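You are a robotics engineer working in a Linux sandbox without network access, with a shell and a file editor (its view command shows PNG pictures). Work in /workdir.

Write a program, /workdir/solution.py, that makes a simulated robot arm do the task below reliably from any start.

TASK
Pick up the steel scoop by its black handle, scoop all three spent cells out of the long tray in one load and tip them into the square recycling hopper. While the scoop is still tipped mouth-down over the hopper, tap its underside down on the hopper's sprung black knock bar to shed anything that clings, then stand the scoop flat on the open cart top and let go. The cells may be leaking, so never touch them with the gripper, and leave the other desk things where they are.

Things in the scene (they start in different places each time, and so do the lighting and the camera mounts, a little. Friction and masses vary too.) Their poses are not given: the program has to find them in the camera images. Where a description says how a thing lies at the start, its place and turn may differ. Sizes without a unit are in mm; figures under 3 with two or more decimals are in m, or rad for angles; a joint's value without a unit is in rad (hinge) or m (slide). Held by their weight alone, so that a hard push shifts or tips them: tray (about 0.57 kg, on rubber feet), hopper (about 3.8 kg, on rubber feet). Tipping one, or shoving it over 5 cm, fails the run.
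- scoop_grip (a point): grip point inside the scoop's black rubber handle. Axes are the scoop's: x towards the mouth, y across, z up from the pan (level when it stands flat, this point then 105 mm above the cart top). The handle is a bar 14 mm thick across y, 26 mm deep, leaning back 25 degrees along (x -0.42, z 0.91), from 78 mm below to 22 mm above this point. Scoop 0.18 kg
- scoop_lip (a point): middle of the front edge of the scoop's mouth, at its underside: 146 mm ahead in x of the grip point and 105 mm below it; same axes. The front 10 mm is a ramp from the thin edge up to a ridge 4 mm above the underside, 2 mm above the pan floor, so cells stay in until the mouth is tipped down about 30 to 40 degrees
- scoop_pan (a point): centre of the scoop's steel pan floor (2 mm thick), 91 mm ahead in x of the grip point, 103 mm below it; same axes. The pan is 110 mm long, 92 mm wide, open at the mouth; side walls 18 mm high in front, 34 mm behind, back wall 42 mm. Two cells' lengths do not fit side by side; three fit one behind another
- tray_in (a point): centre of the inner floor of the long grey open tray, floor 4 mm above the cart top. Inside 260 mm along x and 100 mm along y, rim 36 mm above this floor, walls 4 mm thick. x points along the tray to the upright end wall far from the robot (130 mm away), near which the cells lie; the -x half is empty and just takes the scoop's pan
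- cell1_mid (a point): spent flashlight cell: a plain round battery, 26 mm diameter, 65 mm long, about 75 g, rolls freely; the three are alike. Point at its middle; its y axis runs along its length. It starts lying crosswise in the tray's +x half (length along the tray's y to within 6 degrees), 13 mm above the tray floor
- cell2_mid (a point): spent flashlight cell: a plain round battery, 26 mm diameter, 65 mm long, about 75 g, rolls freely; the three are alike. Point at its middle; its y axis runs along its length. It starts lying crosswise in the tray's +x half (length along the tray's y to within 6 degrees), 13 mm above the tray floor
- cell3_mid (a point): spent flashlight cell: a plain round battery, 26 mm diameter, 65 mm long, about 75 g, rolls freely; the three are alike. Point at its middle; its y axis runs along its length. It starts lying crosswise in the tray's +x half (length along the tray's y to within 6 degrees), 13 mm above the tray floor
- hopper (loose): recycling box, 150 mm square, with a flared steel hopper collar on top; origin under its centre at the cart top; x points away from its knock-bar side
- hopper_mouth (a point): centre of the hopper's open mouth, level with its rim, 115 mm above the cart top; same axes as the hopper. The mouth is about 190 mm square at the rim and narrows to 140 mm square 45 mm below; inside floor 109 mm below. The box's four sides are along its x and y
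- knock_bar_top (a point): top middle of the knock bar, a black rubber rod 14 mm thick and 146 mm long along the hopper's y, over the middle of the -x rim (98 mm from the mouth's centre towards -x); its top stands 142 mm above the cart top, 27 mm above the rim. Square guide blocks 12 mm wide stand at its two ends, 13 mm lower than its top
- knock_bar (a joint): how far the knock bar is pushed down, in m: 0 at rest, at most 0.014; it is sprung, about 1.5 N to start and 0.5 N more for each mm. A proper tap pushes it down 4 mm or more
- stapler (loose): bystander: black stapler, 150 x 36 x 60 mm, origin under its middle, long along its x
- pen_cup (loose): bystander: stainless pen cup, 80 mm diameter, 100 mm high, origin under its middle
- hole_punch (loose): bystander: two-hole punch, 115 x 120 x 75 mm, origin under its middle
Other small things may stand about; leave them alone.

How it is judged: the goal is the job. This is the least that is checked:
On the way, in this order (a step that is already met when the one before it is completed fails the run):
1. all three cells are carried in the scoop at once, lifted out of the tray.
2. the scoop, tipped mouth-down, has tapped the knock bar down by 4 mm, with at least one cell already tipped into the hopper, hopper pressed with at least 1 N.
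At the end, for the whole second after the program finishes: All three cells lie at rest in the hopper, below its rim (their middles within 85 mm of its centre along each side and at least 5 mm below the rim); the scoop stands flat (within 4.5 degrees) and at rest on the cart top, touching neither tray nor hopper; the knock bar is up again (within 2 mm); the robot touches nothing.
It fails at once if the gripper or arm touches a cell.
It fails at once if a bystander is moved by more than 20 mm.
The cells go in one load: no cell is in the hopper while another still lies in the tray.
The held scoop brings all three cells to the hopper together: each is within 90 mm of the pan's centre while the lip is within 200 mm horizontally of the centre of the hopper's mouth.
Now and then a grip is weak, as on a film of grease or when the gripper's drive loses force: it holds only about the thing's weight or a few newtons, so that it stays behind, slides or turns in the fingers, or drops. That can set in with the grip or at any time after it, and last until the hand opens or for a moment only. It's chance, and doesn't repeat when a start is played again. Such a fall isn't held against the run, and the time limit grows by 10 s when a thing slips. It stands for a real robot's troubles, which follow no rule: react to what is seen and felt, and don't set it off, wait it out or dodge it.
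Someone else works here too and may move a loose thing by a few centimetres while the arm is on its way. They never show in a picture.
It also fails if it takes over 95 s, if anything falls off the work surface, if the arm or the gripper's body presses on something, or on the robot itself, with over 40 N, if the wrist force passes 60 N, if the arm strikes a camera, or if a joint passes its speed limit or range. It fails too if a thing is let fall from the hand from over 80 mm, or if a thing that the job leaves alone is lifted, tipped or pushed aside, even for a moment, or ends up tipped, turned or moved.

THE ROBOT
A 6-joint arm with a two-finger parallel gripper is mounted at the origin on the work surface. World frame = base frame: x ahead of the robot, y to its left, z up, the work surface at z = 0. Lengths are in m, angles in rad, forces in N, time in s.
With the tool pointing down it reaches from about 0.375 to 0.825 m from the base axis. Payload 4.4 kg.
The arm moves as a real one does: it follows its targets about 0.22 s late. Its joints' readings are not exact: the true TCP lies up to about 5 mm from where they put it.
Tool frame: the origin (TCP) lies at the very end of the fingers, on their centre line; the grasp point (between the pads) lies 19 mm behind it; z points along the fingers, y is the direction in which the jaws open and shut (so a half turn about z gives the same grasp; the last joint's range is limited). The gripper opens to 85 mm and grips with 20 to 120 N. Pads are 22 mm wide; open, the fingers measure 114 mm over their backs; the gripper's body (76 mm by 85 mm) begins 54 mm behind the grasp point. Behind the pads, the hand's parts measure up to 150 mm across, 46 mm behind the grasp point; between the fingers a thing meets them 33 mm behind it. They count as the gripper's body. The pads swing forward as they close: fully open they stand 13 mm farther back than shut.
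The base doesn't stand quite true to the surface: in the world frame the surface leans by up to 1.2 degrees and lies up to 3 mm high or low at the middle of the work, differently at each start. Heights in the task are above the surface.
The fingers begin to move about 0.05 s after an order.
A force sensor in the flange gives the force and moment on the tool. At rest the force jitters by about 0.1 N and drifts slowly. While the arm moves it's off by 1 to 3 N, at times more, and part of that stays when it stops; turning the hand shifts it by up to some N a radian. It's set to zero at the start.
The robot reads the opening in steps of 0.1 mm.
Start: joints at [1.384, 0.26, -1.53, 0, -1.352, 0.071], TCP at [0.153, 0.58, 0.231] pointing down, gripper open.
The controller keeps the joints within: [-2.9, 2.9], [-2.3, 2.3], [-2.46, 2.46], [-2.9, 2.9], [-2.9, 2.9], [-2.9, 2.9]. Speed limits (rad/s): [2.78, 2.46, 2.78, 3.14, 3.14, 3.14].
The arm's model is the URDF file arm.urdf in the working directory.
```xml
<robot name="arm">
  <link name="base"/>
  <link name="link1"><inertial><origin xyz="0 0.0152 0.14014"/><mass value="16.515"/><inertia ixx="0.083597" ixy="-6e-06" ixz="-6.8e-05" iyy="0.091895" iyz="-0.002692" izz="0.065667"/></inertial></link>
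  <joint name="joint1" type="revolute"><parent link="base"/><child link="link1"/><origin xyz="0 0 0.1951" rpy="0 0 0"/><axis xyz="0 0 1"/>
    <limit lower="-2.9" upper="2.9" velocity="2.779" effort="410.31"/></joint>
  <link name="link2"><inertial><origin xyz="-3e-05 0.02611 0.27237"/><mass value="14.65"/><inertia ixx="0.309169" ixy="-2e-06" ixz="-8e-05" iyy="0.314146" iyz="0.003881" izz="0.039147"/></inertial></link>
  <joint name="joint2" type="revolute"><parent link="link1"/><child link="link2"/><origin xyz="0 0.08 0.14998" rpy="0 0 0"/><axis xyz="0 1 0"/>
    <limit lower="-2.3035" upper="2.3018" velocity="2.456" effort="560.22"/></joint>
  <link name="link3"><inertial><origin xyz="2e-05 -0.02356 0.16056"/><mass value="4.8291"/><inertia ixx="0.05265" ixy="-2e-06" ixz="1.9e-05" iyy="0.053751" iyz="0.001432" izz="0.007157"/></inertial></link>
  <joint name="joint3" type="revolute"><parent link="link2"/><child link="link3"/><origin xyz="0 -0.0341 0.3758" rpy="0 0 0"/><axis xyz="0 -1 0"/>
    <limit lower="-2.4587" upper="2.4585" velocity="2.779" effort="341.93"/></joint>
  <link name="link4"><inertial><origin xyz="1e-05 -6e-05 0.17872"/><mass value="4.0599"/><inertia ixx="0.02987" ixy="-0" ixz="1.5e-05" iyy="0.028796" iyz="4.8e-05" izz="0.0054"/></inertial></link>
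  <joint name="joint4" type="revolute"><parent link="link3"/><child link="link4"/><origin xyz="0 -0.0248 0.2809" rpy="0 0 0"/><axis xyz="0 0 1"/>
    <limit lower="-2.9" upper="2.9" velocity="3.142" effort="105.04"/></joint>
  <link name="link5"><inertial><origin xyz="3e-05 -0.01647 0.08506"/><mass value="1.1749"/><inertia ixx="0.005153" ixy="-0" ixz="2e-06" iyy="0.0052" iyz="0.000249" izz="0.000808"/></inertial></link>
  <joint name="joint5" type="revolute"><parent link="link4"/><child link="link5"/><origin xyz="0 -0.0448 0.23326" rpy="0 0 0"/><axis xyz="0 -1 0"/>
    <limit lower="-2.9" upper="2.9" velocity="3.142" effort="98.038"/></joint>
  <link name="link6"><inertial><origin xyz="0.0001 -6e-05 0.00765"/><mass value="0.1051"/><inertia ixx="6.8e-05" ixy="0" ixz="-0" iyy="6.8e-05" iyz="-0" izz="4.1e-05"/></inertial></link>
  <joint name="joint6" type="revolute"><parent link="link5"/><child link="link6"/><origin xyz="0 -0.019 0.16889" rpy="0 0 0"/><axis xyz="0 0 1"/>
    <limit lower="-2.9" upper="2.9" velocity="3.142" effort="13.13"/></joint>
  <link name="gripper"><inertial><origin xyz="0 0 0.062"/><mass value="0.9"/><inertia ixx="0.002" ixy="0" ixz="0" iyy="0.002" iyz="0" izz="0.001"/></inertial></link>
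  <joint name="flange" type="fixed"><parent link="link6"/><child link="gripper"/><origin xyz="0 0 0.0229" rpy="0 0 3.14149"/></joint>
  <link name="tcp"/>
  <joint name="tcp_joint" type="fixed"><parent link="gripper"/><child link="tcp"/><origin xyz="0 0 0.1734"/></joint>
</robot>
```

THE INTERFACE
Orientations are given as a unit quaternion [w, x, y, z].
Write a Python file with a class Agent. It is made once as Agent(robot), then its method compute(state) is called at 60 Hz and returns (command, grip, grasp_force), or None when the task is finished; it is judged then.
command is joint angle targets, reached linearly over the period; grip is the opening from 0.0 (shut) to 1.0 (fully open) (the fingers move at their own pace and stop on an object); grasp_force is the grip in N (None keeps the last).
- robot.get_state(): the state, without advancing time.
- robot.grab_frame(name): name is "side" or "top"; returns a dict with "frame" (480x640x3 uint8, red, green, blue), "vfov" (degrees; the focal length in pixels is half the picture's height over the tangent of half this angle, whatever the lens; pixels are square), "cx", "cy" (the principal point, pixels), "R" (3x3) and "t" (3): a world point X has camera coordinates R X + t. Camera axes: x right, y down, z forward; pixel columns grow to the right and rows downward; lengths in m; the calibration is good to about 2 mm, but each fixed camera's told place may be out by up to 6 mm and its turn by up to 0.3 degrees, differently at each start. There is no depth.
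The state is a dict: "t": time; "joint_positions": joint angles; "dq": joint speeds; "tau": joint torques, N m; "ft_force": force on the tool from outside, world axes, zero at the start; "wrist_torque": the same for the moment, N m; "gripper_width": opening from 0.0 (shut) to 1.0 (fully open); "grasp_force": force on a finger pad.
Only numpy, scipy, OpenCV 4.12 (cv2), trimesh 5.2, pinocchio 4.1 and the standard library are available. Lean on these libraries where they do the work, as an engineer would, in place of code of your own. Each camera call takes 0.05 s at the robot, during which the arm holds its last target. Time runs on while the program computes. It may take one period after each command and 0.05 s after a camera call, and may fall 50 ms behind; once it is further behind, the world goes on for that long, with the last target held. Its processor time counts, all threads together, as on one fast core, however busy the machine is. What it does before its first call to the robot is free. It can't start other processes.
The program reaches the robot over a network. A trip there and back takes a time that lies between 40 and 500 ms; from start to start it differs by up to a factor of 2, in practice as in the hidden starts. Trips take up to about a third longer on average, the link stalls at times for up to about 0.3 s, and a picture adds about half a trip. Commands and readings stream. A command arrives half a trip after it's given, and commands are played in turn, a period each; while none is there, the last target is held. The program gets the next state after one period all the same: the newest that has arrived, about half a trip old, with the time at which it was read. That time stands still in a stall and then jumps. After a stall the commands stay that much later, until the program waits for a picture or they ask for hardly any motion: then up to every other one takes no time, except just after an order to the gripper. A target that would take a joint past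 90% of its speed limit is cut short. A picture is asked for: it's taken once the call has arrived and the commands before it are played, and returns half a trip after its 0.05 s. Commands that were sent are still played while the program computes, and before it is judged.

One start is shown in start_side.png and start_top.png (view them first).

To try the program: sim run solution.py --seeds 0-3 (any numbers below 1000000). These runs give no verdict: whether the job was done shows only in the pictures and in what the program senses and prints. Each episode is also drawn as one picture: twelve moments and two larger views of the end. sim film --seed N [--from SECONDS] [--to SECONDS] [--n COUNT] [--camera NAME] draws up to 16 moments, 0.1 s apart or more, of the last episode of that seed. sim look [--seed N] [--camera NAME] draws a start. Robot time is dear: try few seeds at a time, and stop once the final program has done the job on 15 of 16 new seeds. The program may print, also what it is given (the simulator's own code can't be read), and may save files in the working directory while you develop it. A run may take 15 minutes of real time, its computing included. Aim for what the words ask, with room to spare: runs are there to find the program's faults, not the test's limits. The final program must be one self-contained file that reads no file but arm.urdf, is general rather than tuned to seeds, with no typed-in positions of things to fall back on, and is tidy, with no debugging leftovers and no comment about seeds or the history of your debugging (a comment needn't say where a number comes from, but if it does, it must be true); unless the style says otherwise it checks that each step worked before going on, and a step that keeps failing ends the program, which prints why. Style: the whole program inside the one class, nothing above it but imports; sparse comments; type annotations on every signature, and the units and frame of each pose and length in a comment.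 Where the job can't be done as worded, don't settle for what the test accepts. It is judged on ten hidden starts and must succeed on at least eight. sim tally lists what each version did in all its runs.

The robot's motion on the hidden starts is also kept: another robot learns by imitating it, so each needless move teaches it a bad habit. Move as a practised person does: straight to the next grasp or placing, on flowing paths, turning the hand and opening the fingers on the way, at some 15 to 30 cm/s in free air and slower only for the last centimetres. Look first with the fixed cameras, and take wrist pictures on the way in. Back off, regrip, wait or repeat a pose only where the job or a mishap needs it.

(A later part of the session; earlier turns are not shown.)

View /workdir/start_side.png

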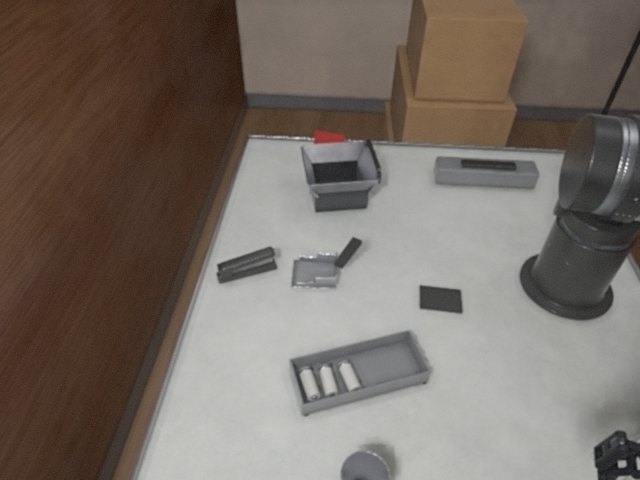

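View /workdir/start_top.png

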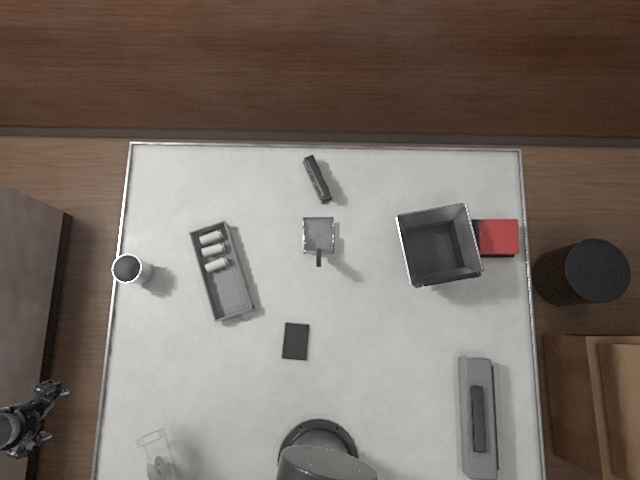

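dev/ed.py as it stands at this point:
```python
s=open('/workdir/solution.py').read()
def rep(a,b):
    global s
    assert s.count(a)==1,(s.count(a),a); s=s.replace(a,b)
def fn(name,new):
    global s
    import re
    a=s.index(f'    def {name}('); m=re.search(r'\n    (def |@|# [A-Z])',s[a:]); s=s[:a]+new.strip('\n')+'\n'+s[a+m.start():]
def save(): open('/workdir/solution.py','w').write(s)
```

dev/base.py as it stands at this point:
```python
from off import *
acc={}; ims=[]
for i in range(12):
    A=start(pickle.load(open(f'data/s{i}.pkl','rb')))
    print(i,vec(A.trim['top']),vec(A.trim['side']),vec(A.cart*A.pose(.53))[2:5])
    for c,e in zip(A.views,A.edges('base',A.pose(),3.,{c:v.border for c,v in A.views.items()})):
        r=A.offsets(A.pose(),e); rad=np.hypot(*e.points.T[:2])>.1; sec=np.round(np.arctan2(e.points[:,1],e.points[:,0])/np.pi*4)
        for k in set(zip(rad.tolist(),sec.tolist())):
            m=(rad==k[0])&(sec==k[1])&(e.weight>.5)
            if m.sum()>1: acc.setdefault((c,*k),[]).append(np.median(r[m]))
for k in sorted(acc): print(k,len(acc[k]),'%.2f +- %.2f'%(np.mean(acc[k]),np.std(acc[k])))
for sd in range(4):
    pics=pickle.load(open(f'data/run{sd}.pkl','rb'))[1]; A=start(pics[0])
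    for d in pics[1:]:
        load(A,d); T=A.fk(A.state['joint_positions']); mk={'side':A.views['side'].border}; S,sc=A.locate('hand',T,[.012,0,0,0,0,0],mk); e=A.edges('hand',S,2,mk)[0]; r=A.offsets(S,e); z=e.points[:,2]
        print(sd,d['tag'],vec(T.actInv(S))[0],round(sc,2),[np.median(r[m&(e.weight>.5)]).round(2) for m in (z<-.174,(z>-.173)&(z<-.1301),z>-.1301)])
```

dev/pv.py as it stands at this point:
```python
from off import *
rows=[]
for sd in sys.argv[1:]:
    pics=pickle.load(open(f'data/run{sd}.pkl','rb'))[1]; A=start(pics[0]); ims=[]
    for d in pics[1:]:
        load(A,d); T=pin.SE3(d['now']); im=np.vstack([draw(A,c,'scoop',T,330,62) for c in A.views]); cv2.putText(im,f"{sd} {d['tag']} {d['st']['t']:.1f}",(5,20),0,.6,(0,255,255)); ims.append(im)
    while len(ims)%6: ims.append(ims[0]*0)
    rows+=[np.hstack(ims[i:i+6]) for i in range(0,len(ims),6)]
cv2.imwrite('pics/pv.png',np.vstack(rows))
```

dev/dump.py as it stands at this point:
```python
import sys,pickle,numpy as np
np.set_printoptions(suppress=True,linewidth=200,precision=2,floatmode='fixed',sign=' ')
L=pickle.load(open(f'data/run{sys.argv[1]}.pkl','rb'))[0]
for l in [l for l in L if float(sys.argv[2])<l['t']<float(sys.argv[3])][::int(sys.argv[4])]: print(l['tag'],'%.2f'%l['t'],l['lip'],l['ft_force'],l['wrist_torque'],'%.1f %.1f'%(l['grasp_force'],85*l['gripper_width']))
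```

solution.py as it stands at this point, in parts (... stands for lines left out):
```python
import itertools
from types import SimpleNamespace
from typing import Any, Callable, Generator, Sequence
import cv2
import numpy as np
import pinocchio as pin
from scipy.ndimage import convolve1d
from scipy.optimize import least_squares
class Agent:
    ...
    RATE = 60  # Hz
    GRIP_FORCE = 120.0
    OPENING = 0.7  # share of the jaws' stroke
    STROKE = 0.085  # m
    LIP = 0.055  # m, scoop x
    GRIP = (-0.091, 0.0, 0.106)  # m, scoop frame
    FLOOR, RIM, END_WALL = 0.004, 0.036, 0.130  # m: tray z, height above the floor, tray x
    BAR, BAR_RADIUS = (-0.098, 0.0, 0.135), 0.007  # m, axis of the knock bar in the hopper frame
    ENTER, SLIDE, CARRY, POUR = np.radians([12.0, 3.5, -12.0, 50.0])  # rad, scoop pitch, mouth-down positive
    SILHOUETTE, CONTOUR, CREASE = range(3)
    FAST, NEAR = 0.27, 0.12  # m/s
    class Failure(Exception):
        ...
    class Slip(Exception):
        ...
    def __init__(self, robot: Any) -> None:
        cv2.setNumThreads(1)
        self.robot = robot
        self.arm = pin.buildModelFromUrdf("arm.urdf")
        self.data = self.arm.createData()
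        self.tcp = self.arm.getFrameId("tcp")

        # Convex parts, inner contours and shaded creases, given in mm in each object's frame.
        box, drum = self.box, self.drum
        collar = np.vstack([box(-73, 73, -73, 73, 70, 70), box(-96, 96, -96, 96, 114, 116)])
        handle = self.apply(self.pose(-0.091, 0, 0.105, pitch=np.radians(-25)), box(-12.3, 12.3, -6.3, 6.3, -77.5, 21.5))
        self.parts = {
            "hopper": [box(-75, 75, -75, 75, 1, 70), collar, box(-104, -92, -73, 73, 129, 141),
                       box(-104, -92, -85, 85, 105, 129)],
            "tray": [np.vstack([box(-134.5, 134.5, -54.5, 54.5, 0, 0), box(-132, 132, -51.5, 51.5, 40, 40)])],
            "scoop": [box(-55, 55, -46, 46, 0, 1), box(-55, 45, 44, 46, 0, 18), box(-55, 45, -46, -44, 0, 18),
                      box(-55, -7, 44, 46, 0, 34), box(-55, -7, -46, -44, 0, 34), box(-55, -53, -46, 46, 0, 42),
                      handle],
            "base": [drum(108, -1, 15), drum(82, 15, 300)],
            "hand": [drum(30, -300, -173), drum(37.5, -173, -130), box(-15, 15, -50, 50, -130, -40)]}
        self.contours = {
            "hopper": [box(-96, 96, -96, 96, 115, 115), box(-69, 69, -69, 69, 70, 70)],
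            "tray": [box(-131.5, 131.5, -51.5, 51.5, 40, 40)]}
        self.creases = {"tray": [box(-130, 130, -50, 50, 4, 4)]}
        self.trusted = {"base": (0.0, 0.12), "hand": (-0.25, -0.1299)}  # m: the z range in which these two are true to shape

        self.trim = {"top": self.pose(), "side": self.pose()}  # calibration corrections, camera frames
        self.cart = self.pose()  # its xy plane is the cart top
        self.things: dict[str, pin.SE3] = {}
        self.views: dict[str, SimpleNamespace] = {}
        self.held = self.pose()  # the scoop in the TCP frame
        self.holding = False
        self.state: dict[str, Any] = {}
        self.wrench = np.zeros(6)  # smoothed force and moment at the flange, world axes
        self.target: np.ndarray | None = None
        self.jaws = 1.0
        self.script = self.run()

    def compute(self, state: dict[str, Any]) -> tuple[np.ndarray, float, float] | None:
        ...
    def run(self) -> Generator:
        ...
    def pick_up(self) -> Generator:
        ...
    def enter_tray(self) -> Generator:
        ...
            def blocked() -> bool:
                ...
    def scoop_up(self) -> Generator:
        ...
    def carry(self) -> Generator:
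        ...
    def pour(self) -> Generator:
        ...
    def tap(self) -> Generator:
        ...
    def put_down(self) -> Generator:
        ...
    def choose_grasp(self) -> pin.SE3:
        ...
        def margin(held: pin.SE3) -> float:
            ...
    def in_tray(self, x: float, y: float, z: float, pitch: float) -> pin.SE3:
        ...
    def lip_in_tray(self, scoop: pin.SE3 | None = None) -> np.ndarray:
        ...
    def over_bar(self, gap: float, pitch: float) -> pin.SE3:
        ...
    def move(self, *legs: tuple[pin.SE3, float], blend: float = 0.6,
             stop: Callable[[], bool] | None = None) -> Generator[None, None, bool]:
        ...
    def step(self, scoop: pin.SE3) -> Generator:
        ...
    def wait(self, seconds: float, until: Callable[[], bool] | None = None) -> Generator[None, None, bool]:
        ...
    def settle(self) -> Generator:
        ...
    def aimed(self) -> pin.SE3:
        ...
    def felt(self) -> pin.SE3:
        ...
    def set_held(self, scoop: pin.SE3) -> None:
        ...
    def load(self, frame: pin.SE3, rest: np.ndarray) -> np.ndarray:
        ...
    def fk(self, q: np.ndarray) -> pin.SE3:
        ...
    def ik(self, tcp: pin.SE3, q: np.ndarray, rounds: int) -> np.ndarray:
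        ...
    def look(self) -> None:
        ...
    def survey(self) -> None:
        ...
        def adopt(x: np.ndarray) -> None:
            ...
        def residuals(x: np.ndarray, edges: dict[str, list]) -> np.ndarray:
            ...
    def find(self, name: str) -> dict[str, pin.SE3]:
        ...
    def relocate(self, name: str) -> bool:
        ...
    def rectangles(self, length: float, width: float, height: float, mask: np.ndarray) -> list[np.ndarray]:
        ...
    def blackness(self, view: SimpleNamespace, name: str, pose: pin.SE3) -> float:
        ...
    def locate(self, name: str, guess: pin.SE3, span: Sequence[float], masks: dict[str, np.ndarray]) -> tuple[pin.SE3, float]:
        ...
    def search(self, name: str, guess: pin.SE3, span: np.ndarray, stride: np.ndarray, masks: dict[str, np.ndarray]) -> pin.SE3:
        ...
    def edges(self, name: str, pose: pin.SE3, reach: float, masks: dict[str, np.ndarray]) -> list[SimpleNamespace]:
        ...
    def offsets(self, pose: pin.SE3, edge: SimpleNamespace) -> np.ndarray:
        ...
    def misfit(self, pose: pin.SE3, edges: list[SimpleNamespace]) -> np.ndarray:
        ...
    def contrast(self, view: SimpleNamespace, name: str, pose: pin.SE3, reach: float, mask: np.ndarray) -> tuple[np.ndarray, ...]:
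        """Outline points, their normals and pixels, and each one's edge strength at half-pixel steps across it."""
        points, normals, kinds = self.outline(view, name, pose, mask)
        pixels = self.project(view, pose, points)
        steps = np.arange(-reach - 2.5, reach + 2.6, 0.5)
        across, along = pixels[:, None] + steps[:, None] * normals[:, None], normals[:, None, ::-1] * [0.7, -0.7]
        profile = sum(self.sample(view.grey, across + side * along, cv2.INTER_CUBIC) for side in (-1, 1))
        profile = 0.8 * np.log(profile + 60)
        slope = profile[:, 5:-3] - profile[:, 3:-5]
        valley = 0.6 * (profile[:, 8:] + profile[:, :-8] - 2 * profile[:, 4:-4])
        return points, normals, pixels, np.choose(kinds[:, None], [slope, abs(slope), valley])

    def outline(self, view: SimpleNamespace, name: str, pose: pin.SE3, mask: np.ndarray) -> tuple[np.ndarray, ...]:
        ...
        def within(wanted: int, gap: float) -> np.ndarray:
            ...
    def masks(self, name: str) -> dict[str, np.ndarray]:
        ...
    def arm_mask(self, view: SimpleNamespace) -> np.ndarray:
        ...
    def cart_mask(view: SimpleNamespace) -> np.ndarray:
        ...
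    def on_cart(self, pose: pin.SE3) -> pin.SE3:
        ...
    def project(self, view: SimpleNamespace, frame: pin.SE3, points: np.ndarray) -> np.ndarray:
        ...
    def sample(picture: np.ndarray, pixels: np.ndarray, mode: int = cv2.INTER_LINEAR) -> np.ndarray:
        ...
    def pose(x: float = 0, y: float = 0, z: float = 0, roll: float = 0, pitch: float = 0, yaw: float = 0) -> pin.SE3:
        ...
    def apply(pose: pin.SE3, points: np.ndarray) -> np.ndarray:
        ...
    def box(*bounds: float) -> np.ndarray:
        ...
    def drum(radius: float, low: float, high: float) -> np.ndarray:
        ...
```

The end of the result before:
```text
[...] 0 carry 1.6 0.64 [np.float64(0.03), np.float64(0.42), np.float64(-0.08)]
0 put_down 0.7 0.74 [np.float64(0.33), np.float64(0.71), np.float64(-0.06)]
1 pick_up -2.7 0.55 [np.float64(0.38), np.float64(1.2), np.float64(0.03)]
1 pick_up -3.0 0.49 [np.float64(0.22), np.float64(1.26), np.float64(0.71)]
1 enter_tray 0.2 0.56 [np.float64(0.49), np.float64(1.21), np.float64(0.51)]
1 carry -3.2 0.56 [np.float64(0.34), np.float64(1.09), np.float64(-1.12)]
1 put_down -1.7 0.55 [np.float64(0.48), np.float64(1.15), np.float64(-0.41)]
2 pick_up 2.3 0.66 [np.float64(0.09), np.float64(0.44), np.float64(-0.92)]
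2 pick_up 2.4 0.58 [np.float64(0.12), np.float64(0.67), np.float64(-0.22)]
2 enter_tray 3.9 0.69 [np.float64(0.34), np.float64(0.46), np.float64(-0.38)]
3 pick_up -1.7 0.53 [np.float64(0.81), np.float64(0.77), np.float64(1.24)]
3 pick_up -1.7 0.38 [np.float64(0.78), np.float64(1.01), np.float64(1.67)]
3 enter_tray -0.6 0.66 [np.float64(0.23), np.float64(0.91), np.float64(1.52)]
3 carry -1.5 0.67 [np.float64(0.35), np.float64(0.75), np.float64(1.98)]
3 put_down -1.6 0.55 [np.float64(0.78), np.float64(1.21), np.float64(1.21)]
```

```bash
cd /workdir/dev; python3 - <<'E'
from ed import *
rep("profile = 0.8 * np.log(profile + 60)","profile /= profile.max(1, keepdims=True) + 20")
rep("[drum(108, -1, 15), drum(82, 15, 300)]","[drum(106, 1, 15), drum(80, 15, 300)]")
rep("[drum(30, -300, -173), drum(37.5, -173, -130)","[drum(30, -300, -173), drum(37, -173, -130)")
save()
E
cd ..; python3 dev/base.py 2>&1 | grep -v -i warn | sed 's/np.float64//g'; python3 dev/pv.py 0; python3 dev/dump.py 0 5.6 12 5
```

View /workdir/pics/pv.png

```text
0 [-1.1 -2.4  1.1  0.1 -0.1  0.1] [ 3.1  0.9  4.2 -0.   0.  -0. ] [-1.4  0.6  0.6]
1 [-2.7  1.4 -1.4 -0.2 -0.2  0. ] [-0.6 -1.6 -0.2  0.1  0.1 -0.1] [-3.6  0.3  0.4]
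2 [-0.5 -2.7  1.4  0.2 -0.  -0. ] [-3.6  2.4  0.7 -0.2 -0.3  0.2] [0.8 0.4 0.5]
3 [ 2.4 -0.7  1.8  0.   0.  -0.1] [-0.2  3.3 -0.7 -0.1 -0.   0.3] [ 1.9  0.3 -0.4]
4 [-0.4  1.2  1.4 -0.1  0.   0.2] [ 1.2 -1.2  1.1  0.  -0.  -0.3] [-2.4  0.3  0.7]
5 [-0.2  0.4  1.3  0.  -0.1  0.1] [-0.9  1.2  1.  -0.  -0.1 -0.1] [-3.2  1.   0.4]
6 [ 1.1  3.2  0.6 -0.1  0.1 -0.1] [-0.1 -1.4  0.3  0.1  0.2 -0.1] [-3.1  0.2  0.4]
7 [2.2 1.1 0.8 0.  0.1 0. ] [-1.4  0.4 -2.6 -0.  -0.1  0. ] [ 1.2  1.1 -0.3]
8 [ 0.5 -0.2  0.7  0.   0.  -0.1] [ 0.4 -2.9 -0.3  0.2  0.1 -0.1] [-0.9  0.2  0.3]
9 [-0.1 -3.1  0.5  0.2 -0.   0.2] [-1.3  2.5  0.2 -0.2 -0.1 -0.2] [-3.  -0.1  0.8]
10 [-0.   0.5  0.8 -0.   0.1  0.2] [ 1.1 -0.4 -1.5 -0.1  0.1 -0.2] [-2.3  0.2  0.9]
11 [ 1.   2.4  2.5 -0.2  0.  -0.1] [-2.5  0.4 -0.2  0.1 -0.2  0.1] [ 0.8 -0.3 -0.3]
('side', False, -1.0) 12 0.35 +- 0.41
('side', False, 3.0) 12 -0.16 +- 0.28
('side', True, -1.0) 12 0.74 +- 0.89
('side', True, 0.0) 12 -0.06 +- 0.20
('side', True, 1.0) 12 0.04 +- 0.15
('side', True, 2.0) 12 0.17 +- 0.36
('side', True, 3.0) 12 0.12 +- 0.28
('side', True, 4.0) 11 1.25 +- 1.19
('top', True, -2.0) 12 -0.14 +- 0.52
('top', True, -1.0) 12 -0.11 +- 0.27
('top', True, 0.0) 12 -0.06 +- 0.21
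('top', True, 1.0) 12 -0.11 +- 0.33
('top', True, 2.0) 12 -0.65 +- 0.83
0 pick_up 2.7 0.79 [(0.02), (0.2), (-0.39)]
0 pick_up 1.5 0.64 [(0.67), (0.31), (-0.37)]
0 enter_tray 2.2 0.78 [(-0.1), (0.25), (-0.5)]
0 carry 3.7 0.74 [(-0.16), (-0.1), (-0.49)]
0 put_down 2.7 0.81 [(0.02), (0.27), (-0.58)]
1 pick_up -1.2 0.66 [(0.09), (0.51), (-1.2)]
1 pick_up -0.9 0.58 [(0.06), (0.56), (-0.43)]
1 enter_tray 2.5 0.74 [(0.21), (0.54), (-0.42)]
1 carry -2.5 0.69 [(0.05), (0.45), (-1.14)]
1 put_down -0.5 0.69 [(0.17), (0.63), (-1.29)]
2 pick_up -1.4 0.7 [(-0.07), (0.05), (-0.14)]
2 pick_up -1.1 0.65 [(0.21), (0.35), (0.35)]
2 enter_tray -0.8 0.75 [(0.17), (0.14), (0.04)]
3 pick_up -0.7 0.57 [(0.66), (0.54), (0.67)]
3 pick_up -1.2 0.45 [(0.7), (0.75), (1.52)]
3 enter_tray 0.3 0.64 [(-0.02), (0.39), (1.91)]
3 carry 1.8 0.67 [(0.09), (0.3), (1.98)]
3 put_down 0.0 0.62 [(0.49), (0.46), (1.13)]
pick_111 5.62 [-85.29 417.21  -3.15] [ 8.64 -9.32  0.95] [-0.32 -0.25 -0.15] 0.0 45.1
pick_111 5.70 [-84.95 417.61  -2.99] [ 8.69 -9.51  0.66] [-0.33 -0.26 -0.14] 0.0 32.7
pick_111 5.78 [-84.87 417.70  -3.02] [ 8.99 -9.61  0.86] [-0.32 -0.27 -0.13] 0.0 25.6
pick_111 5.87 [-84.89 417.66  -3.13] [ 8.95 -9.41  1.03] [-0.31 -0.25 -0.13] 0.0 22.1
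pick_111 5.94 [-84.92 417.63  -3.19] [ 8.99 -9.32  0.81] [-0.27 -0.25 -0.12] 0.2 18.8
pick_111 6.03 [-85.19 418.00  -3.19] [ 8.98 -8.14  3.85] [ 0.02 -0.34 -0.03] 7.8 15.2
pick_113 6.12 [-85.28 418.31  -3.09] [  6.87 -11.85  13.95] [-0.58 -0.24 -0.17] 73.7 13.0
enter121 6.53 [-81.56 411.06  -4.13] [  8.78 -10.20   2.77] [-0.32 -0.26 -0.17] 23.3 13.6
enter121 6.62 [-81.70 410.89  -4.52] [ 8.81 -9.33  2.94] [-0.22 -0.26 -0.14] 23.3 13.6
enter121 6.70 [-81.81 410.78  -4.77] [ 9.00 -9.10  2.96] [-0.18 -0.26 -0.12] 23.3 13.6
enter121 6.78 [-81.84 410.77  -4.82] [ 8.91 -8.97  2.64] [-0.18 -0.27 -0.14] 23.3 13.6
enter121 6.86 [-81.82 410.78  -4.80] [ 8.75 -9.11  2.50] [-0.19 -0.27 -0.14] 23.3 13.6
enter121 6.95 [-83.21 409.17  -5.19] [ 9.08 -8.98  0.18] [-0.18 -0.29 -0.13] 22.9 13.6
enter121 7.03 [-87.05 404.68  -4.27] [  9.31 -10.21  -2.00] [-0.31 -0.23 -0.15] 22.8 13.6
enter121 7.12 [-88.35 403.23   3.67] [ 8.31 -8.78 -1.44] [-0.30 -0.21 -0.14] 22.9 13.6
enter121 7.20 [-86.41 405.59  18.99] [ 8.66 -8.91 -1.93] [-0.32 -0.12 -0.12] 116.9 12.3
enter121 7.28 [-84.53 407.93  35.59] [ 9.50 -9.00 -1.23] [-0.28 -0.17 -0.13] 116.9 12.3
enter121 7.37 [-82.80 405.61  49.25] [ 9.54 -8.18 -0.51] [-0.24 -0.16 -0.10] 116.9 12.3
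enter121 7.45 [-80.13 396.84  58.61] [ 9.27 -8.17 -1.08] [-0.27 -0.18 -0.12] 116.9 12.3
enter121 7.53 [-75.96 382.29  64.36] [ 9.31 -8.26 -1.18] [-0.25 -0.15 -0.12] 116.9 12.3
enter121 7.62 [-69.25 364.43  69.07] [ 9.40 -9.59 -1.61] [-0.32 -0.19 -0.13] 116.9 12.3
enter121 7.70 [-62.41 345.04  72.62] [ 9.36 -9.25 -1.82] [-0.31 -0.19 -0.12] 116.9 12.3
enter121 7.78 [-56.61 322.68  73.59] [ 9.73 -9.40 -1.65] [-0.33 -0.20 -0.14] 116.9 12.3
enter121 7.87 [-52.01 298.63  72.67] [  9.45 -10.56  -0.97] [-0.35 -0.19 -0.13] 116.9 12.3
enter121 7.95 [-47.56 274.28  71.52] [  8.33 -10.88  -1.14] [-0.35 -0.17 -0.13] 116.9 12.3
enter121 8.03 [-43.10 249.90  70.37] [  9.35 -12.09  -2.11] [-0.38 -0.24 -0.12] 116.9 12.3
enter121 8.12 [-39.59 225.00  68.63] [  8.55 -11.95  -1.61] [-0.41 -0.23 -0.12] 116.9 12.3
enter121 8.20 [-36.99 199.81  66.70] [  7.85 -12.01  -1.84] [-0.40 -0.23 -0.10] 116.9 12.3
enter121 8.28 [-33.92 175.17  65.33] [  9.07 -12.52  -2.78] [-0.40 -0.23 -0.12] 116.9 12.3
enter121 8.37 [-29.46 151.14  64.98] [  8.25 -14.40  -2.78] [-0.44 -0.26 -0.12] 116.9 12.3
enter121 8.45 [-24.89 127.22  64.50] [  7.79 -13.51  -2.07] [-0.44 -0.28 -0.13] 116.9 12.3
enter121 8.53 [-20.85 103.32  63.51] [  8.68 -12.87  -3.40] [-0.45 -0.29 -0.11] 116.9 12.3
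enter121 8.61 [-17.55  82.05  62.45] [  8.16 -15.45  -3.87] [-0.51 -0.28 -0.13] 116.9 12.3
enter121 8.69 [-14.11  59.37  61.27] [  7.85 -15.28  -3.07] [-0.54 -0.29 -0.13] 116.9 12.3
enter121 8.78 [-10.74  37.35  59.96] [  9.17 -15.53  -2.95] [-0.61 -0.29 -0.11] 116.9 12.3
enter121 8.87 [-8.55 21.80 58.66] [  7.25 -15.88  -3.96] [-0.63 -0.30 -0.11] 116.9 12.3
enter122 8.94 [-7.40 12.27 57.59] [  6.65 -16.58  -3.42] [-0.63 -0.27 -0.10] 116.9 12.3
enter122 9.03 [-6.74  5.80 56.72] [  7.33 -16.68  -2.83] [-0.63 -0.29 -0.12] 116.9 12.3
enter122 9.12 [-6.42  3.30 56.52] [  7.25 -16.18  -3.49] [-0.61 -0.28 -0.11] 116.9 12.3
enter134 9.45 [-5.53  0.75 57.21] [  7.62 -15.52  -3.26] [-0.59 -0.32 -0.12] 116.9 12.3
enter134 9.60 [-5.94  0.20 56.23] [  7.80 -15.89  -3.18] [-0.59 -0.31 -0.11] 116.9 12.3
enter134 9.68 [-6.15  0.03 55.87] [  7.69 -16.05  -3.34] [-0.59 -0.30 -0.11] 116.9 12.3
enter134 9.77 [-6.24 -0.07 55.72] [  7.39 -16.02  -3.22] [-0.60 -0.31 -0.11] 116.9 12.3
enter134 9.85 [-6.26 -0.11 55.65] [  7.81 -16.03  -3.08] [-0.59 -0.32 -0.13] 116.9 12.3
enter134 9.93 [-6.45 -0.14 55.31] [  7.87 -16.13  -3.05] [-0.60 -0.33 -0.10] 116.9 12.3
enter134 10.02 [-6.32 -0.16 54.34] [  6.42 -15.63  -3.28] [-0.56 -0.22 -0.11] 116.9 12.3
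enter134 10.09 [-3.03 -0.08 53.42] [  8.00 -15.47  -2.56] [-0.58 -0.33 -0.12] 116.9 12.3
enter134 10.18 [-1.61 -0.08 49.89] [  8.04 -15.60  -2.84] [-0.61 -0.34 -0.12] 116.9 12.3
enter134 10.26 [-3.06 -0.17 44.64] [  7.10 -15.96  -3.38] [-0.60 -0.33 -0.12] 116.9 12.3
enter134 10.35 [-5.49 -0.25 37.75] [  7.39 -16.39  -3.39] [-0.58 -0.28 -0.11] 116.9 12.3
enter134 10.43 [-6.40 -0.32 32.66] [  7.83 -15.60  -3.46] [-0.57 -0.29 -0.11] 116.9 12.3
enter134 10.52 [-5.95 -0.32 28.60] [  7.50 -15.67  -3.24] [-0.56 -0.30 -0.11] 116.9 12.3
enter134 10.60 [-4.81 -0.37 24.94] [  8.12 -16.06  -2.67] [-0.58 -0.32 -0.12] 116.9 12.3
enter134 10.68 [-4.24 -0.42 20.82] [  8.07 -16.27  -2.25] [-0.59 -0.34 -0.12] 116.9 12.3
enter134 10.77 [-4.44 -0.50 14.98] [  6.99 -16.02  -2.71] [-0.55 -0.28 -0.12] 116.9 12.3
enter134 10.85 [-3.30 -0.54 11.54] [  7.33 -15.97  -3.11] [-0.54 -0.27 -0.14] 116.9 12.3
enter134 10.93 [-0.72 -0.55 10.13] [  7.50 -16.09  -2.07] [-0.53 -0.29 -0.12] 117.0 12.3
enter140 11.01 [ 2.21 -0.55  9.54] [  6.77 -15.53   3.15] [-0.55 -0.54 -0.13] 117.6 12.3
enter140 11.09 [ 5.31 -0.56  8.84] [  5.44 -15.47   9.37] [-0.69 -0.84 -0.14] 118.3 12.3
enter140 11.18 [ 7.70 -0.57  7.74] [  3.63 -13.98  16.87] [-0.93 -1.28 -0.17] 119.2 12.3
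enter140 11.27 [ 7.90 -0.59  7.07] [  6.11 -15.60  17.26] [-1.43 -2.18 -0.19] 119.4 12.3
enter140 11.35 [ 8.32 -0.58  8.12] [ 10.27 -17.75   8.39] [-1.44 -2.22 -0.17] 118.3 12.3
enter140 11.43 [ 3.01 -0.63  9.53] [  8.51 -16.35  -0.34] [-0.74 -0.86 -0.18] 117.3 12.3
enter140 11.52 [-0.56 -0.64 15.66] [  7.35 -15.82  -3.61] [-0.51 -0.20 -0.15] 116.9 12.3
enter140 11.60 [-1.09 -0.95 24.58] [  7.12 -15.88  -2.47] [-0.54 -0.23 -0.13] 116.9 12.3
enter141 11.68 [-2.25 -1.61 33.43] [  8.01 -16.64  -2.09] [-0.58 -0.25 -0.15] 116.9 12.3
enter141 11.77 [-3.89 -2.32 41.34] [  7.34 -16.28  -2.92] [-0.56 -0.26 -0.14] 116.9 12.3
enter141 11.84 [-4.23 -2.82 46.91] [  7.76 -16.71  -2.95] [-0.60 -0.32 -0.13] 117.0 12.3
enter141 11.93 [-5.48 -3.14 50.43] [  8.30 -16.08  -2.96] [-0.58 -0.32 -0.13] 117.0 12.3
```

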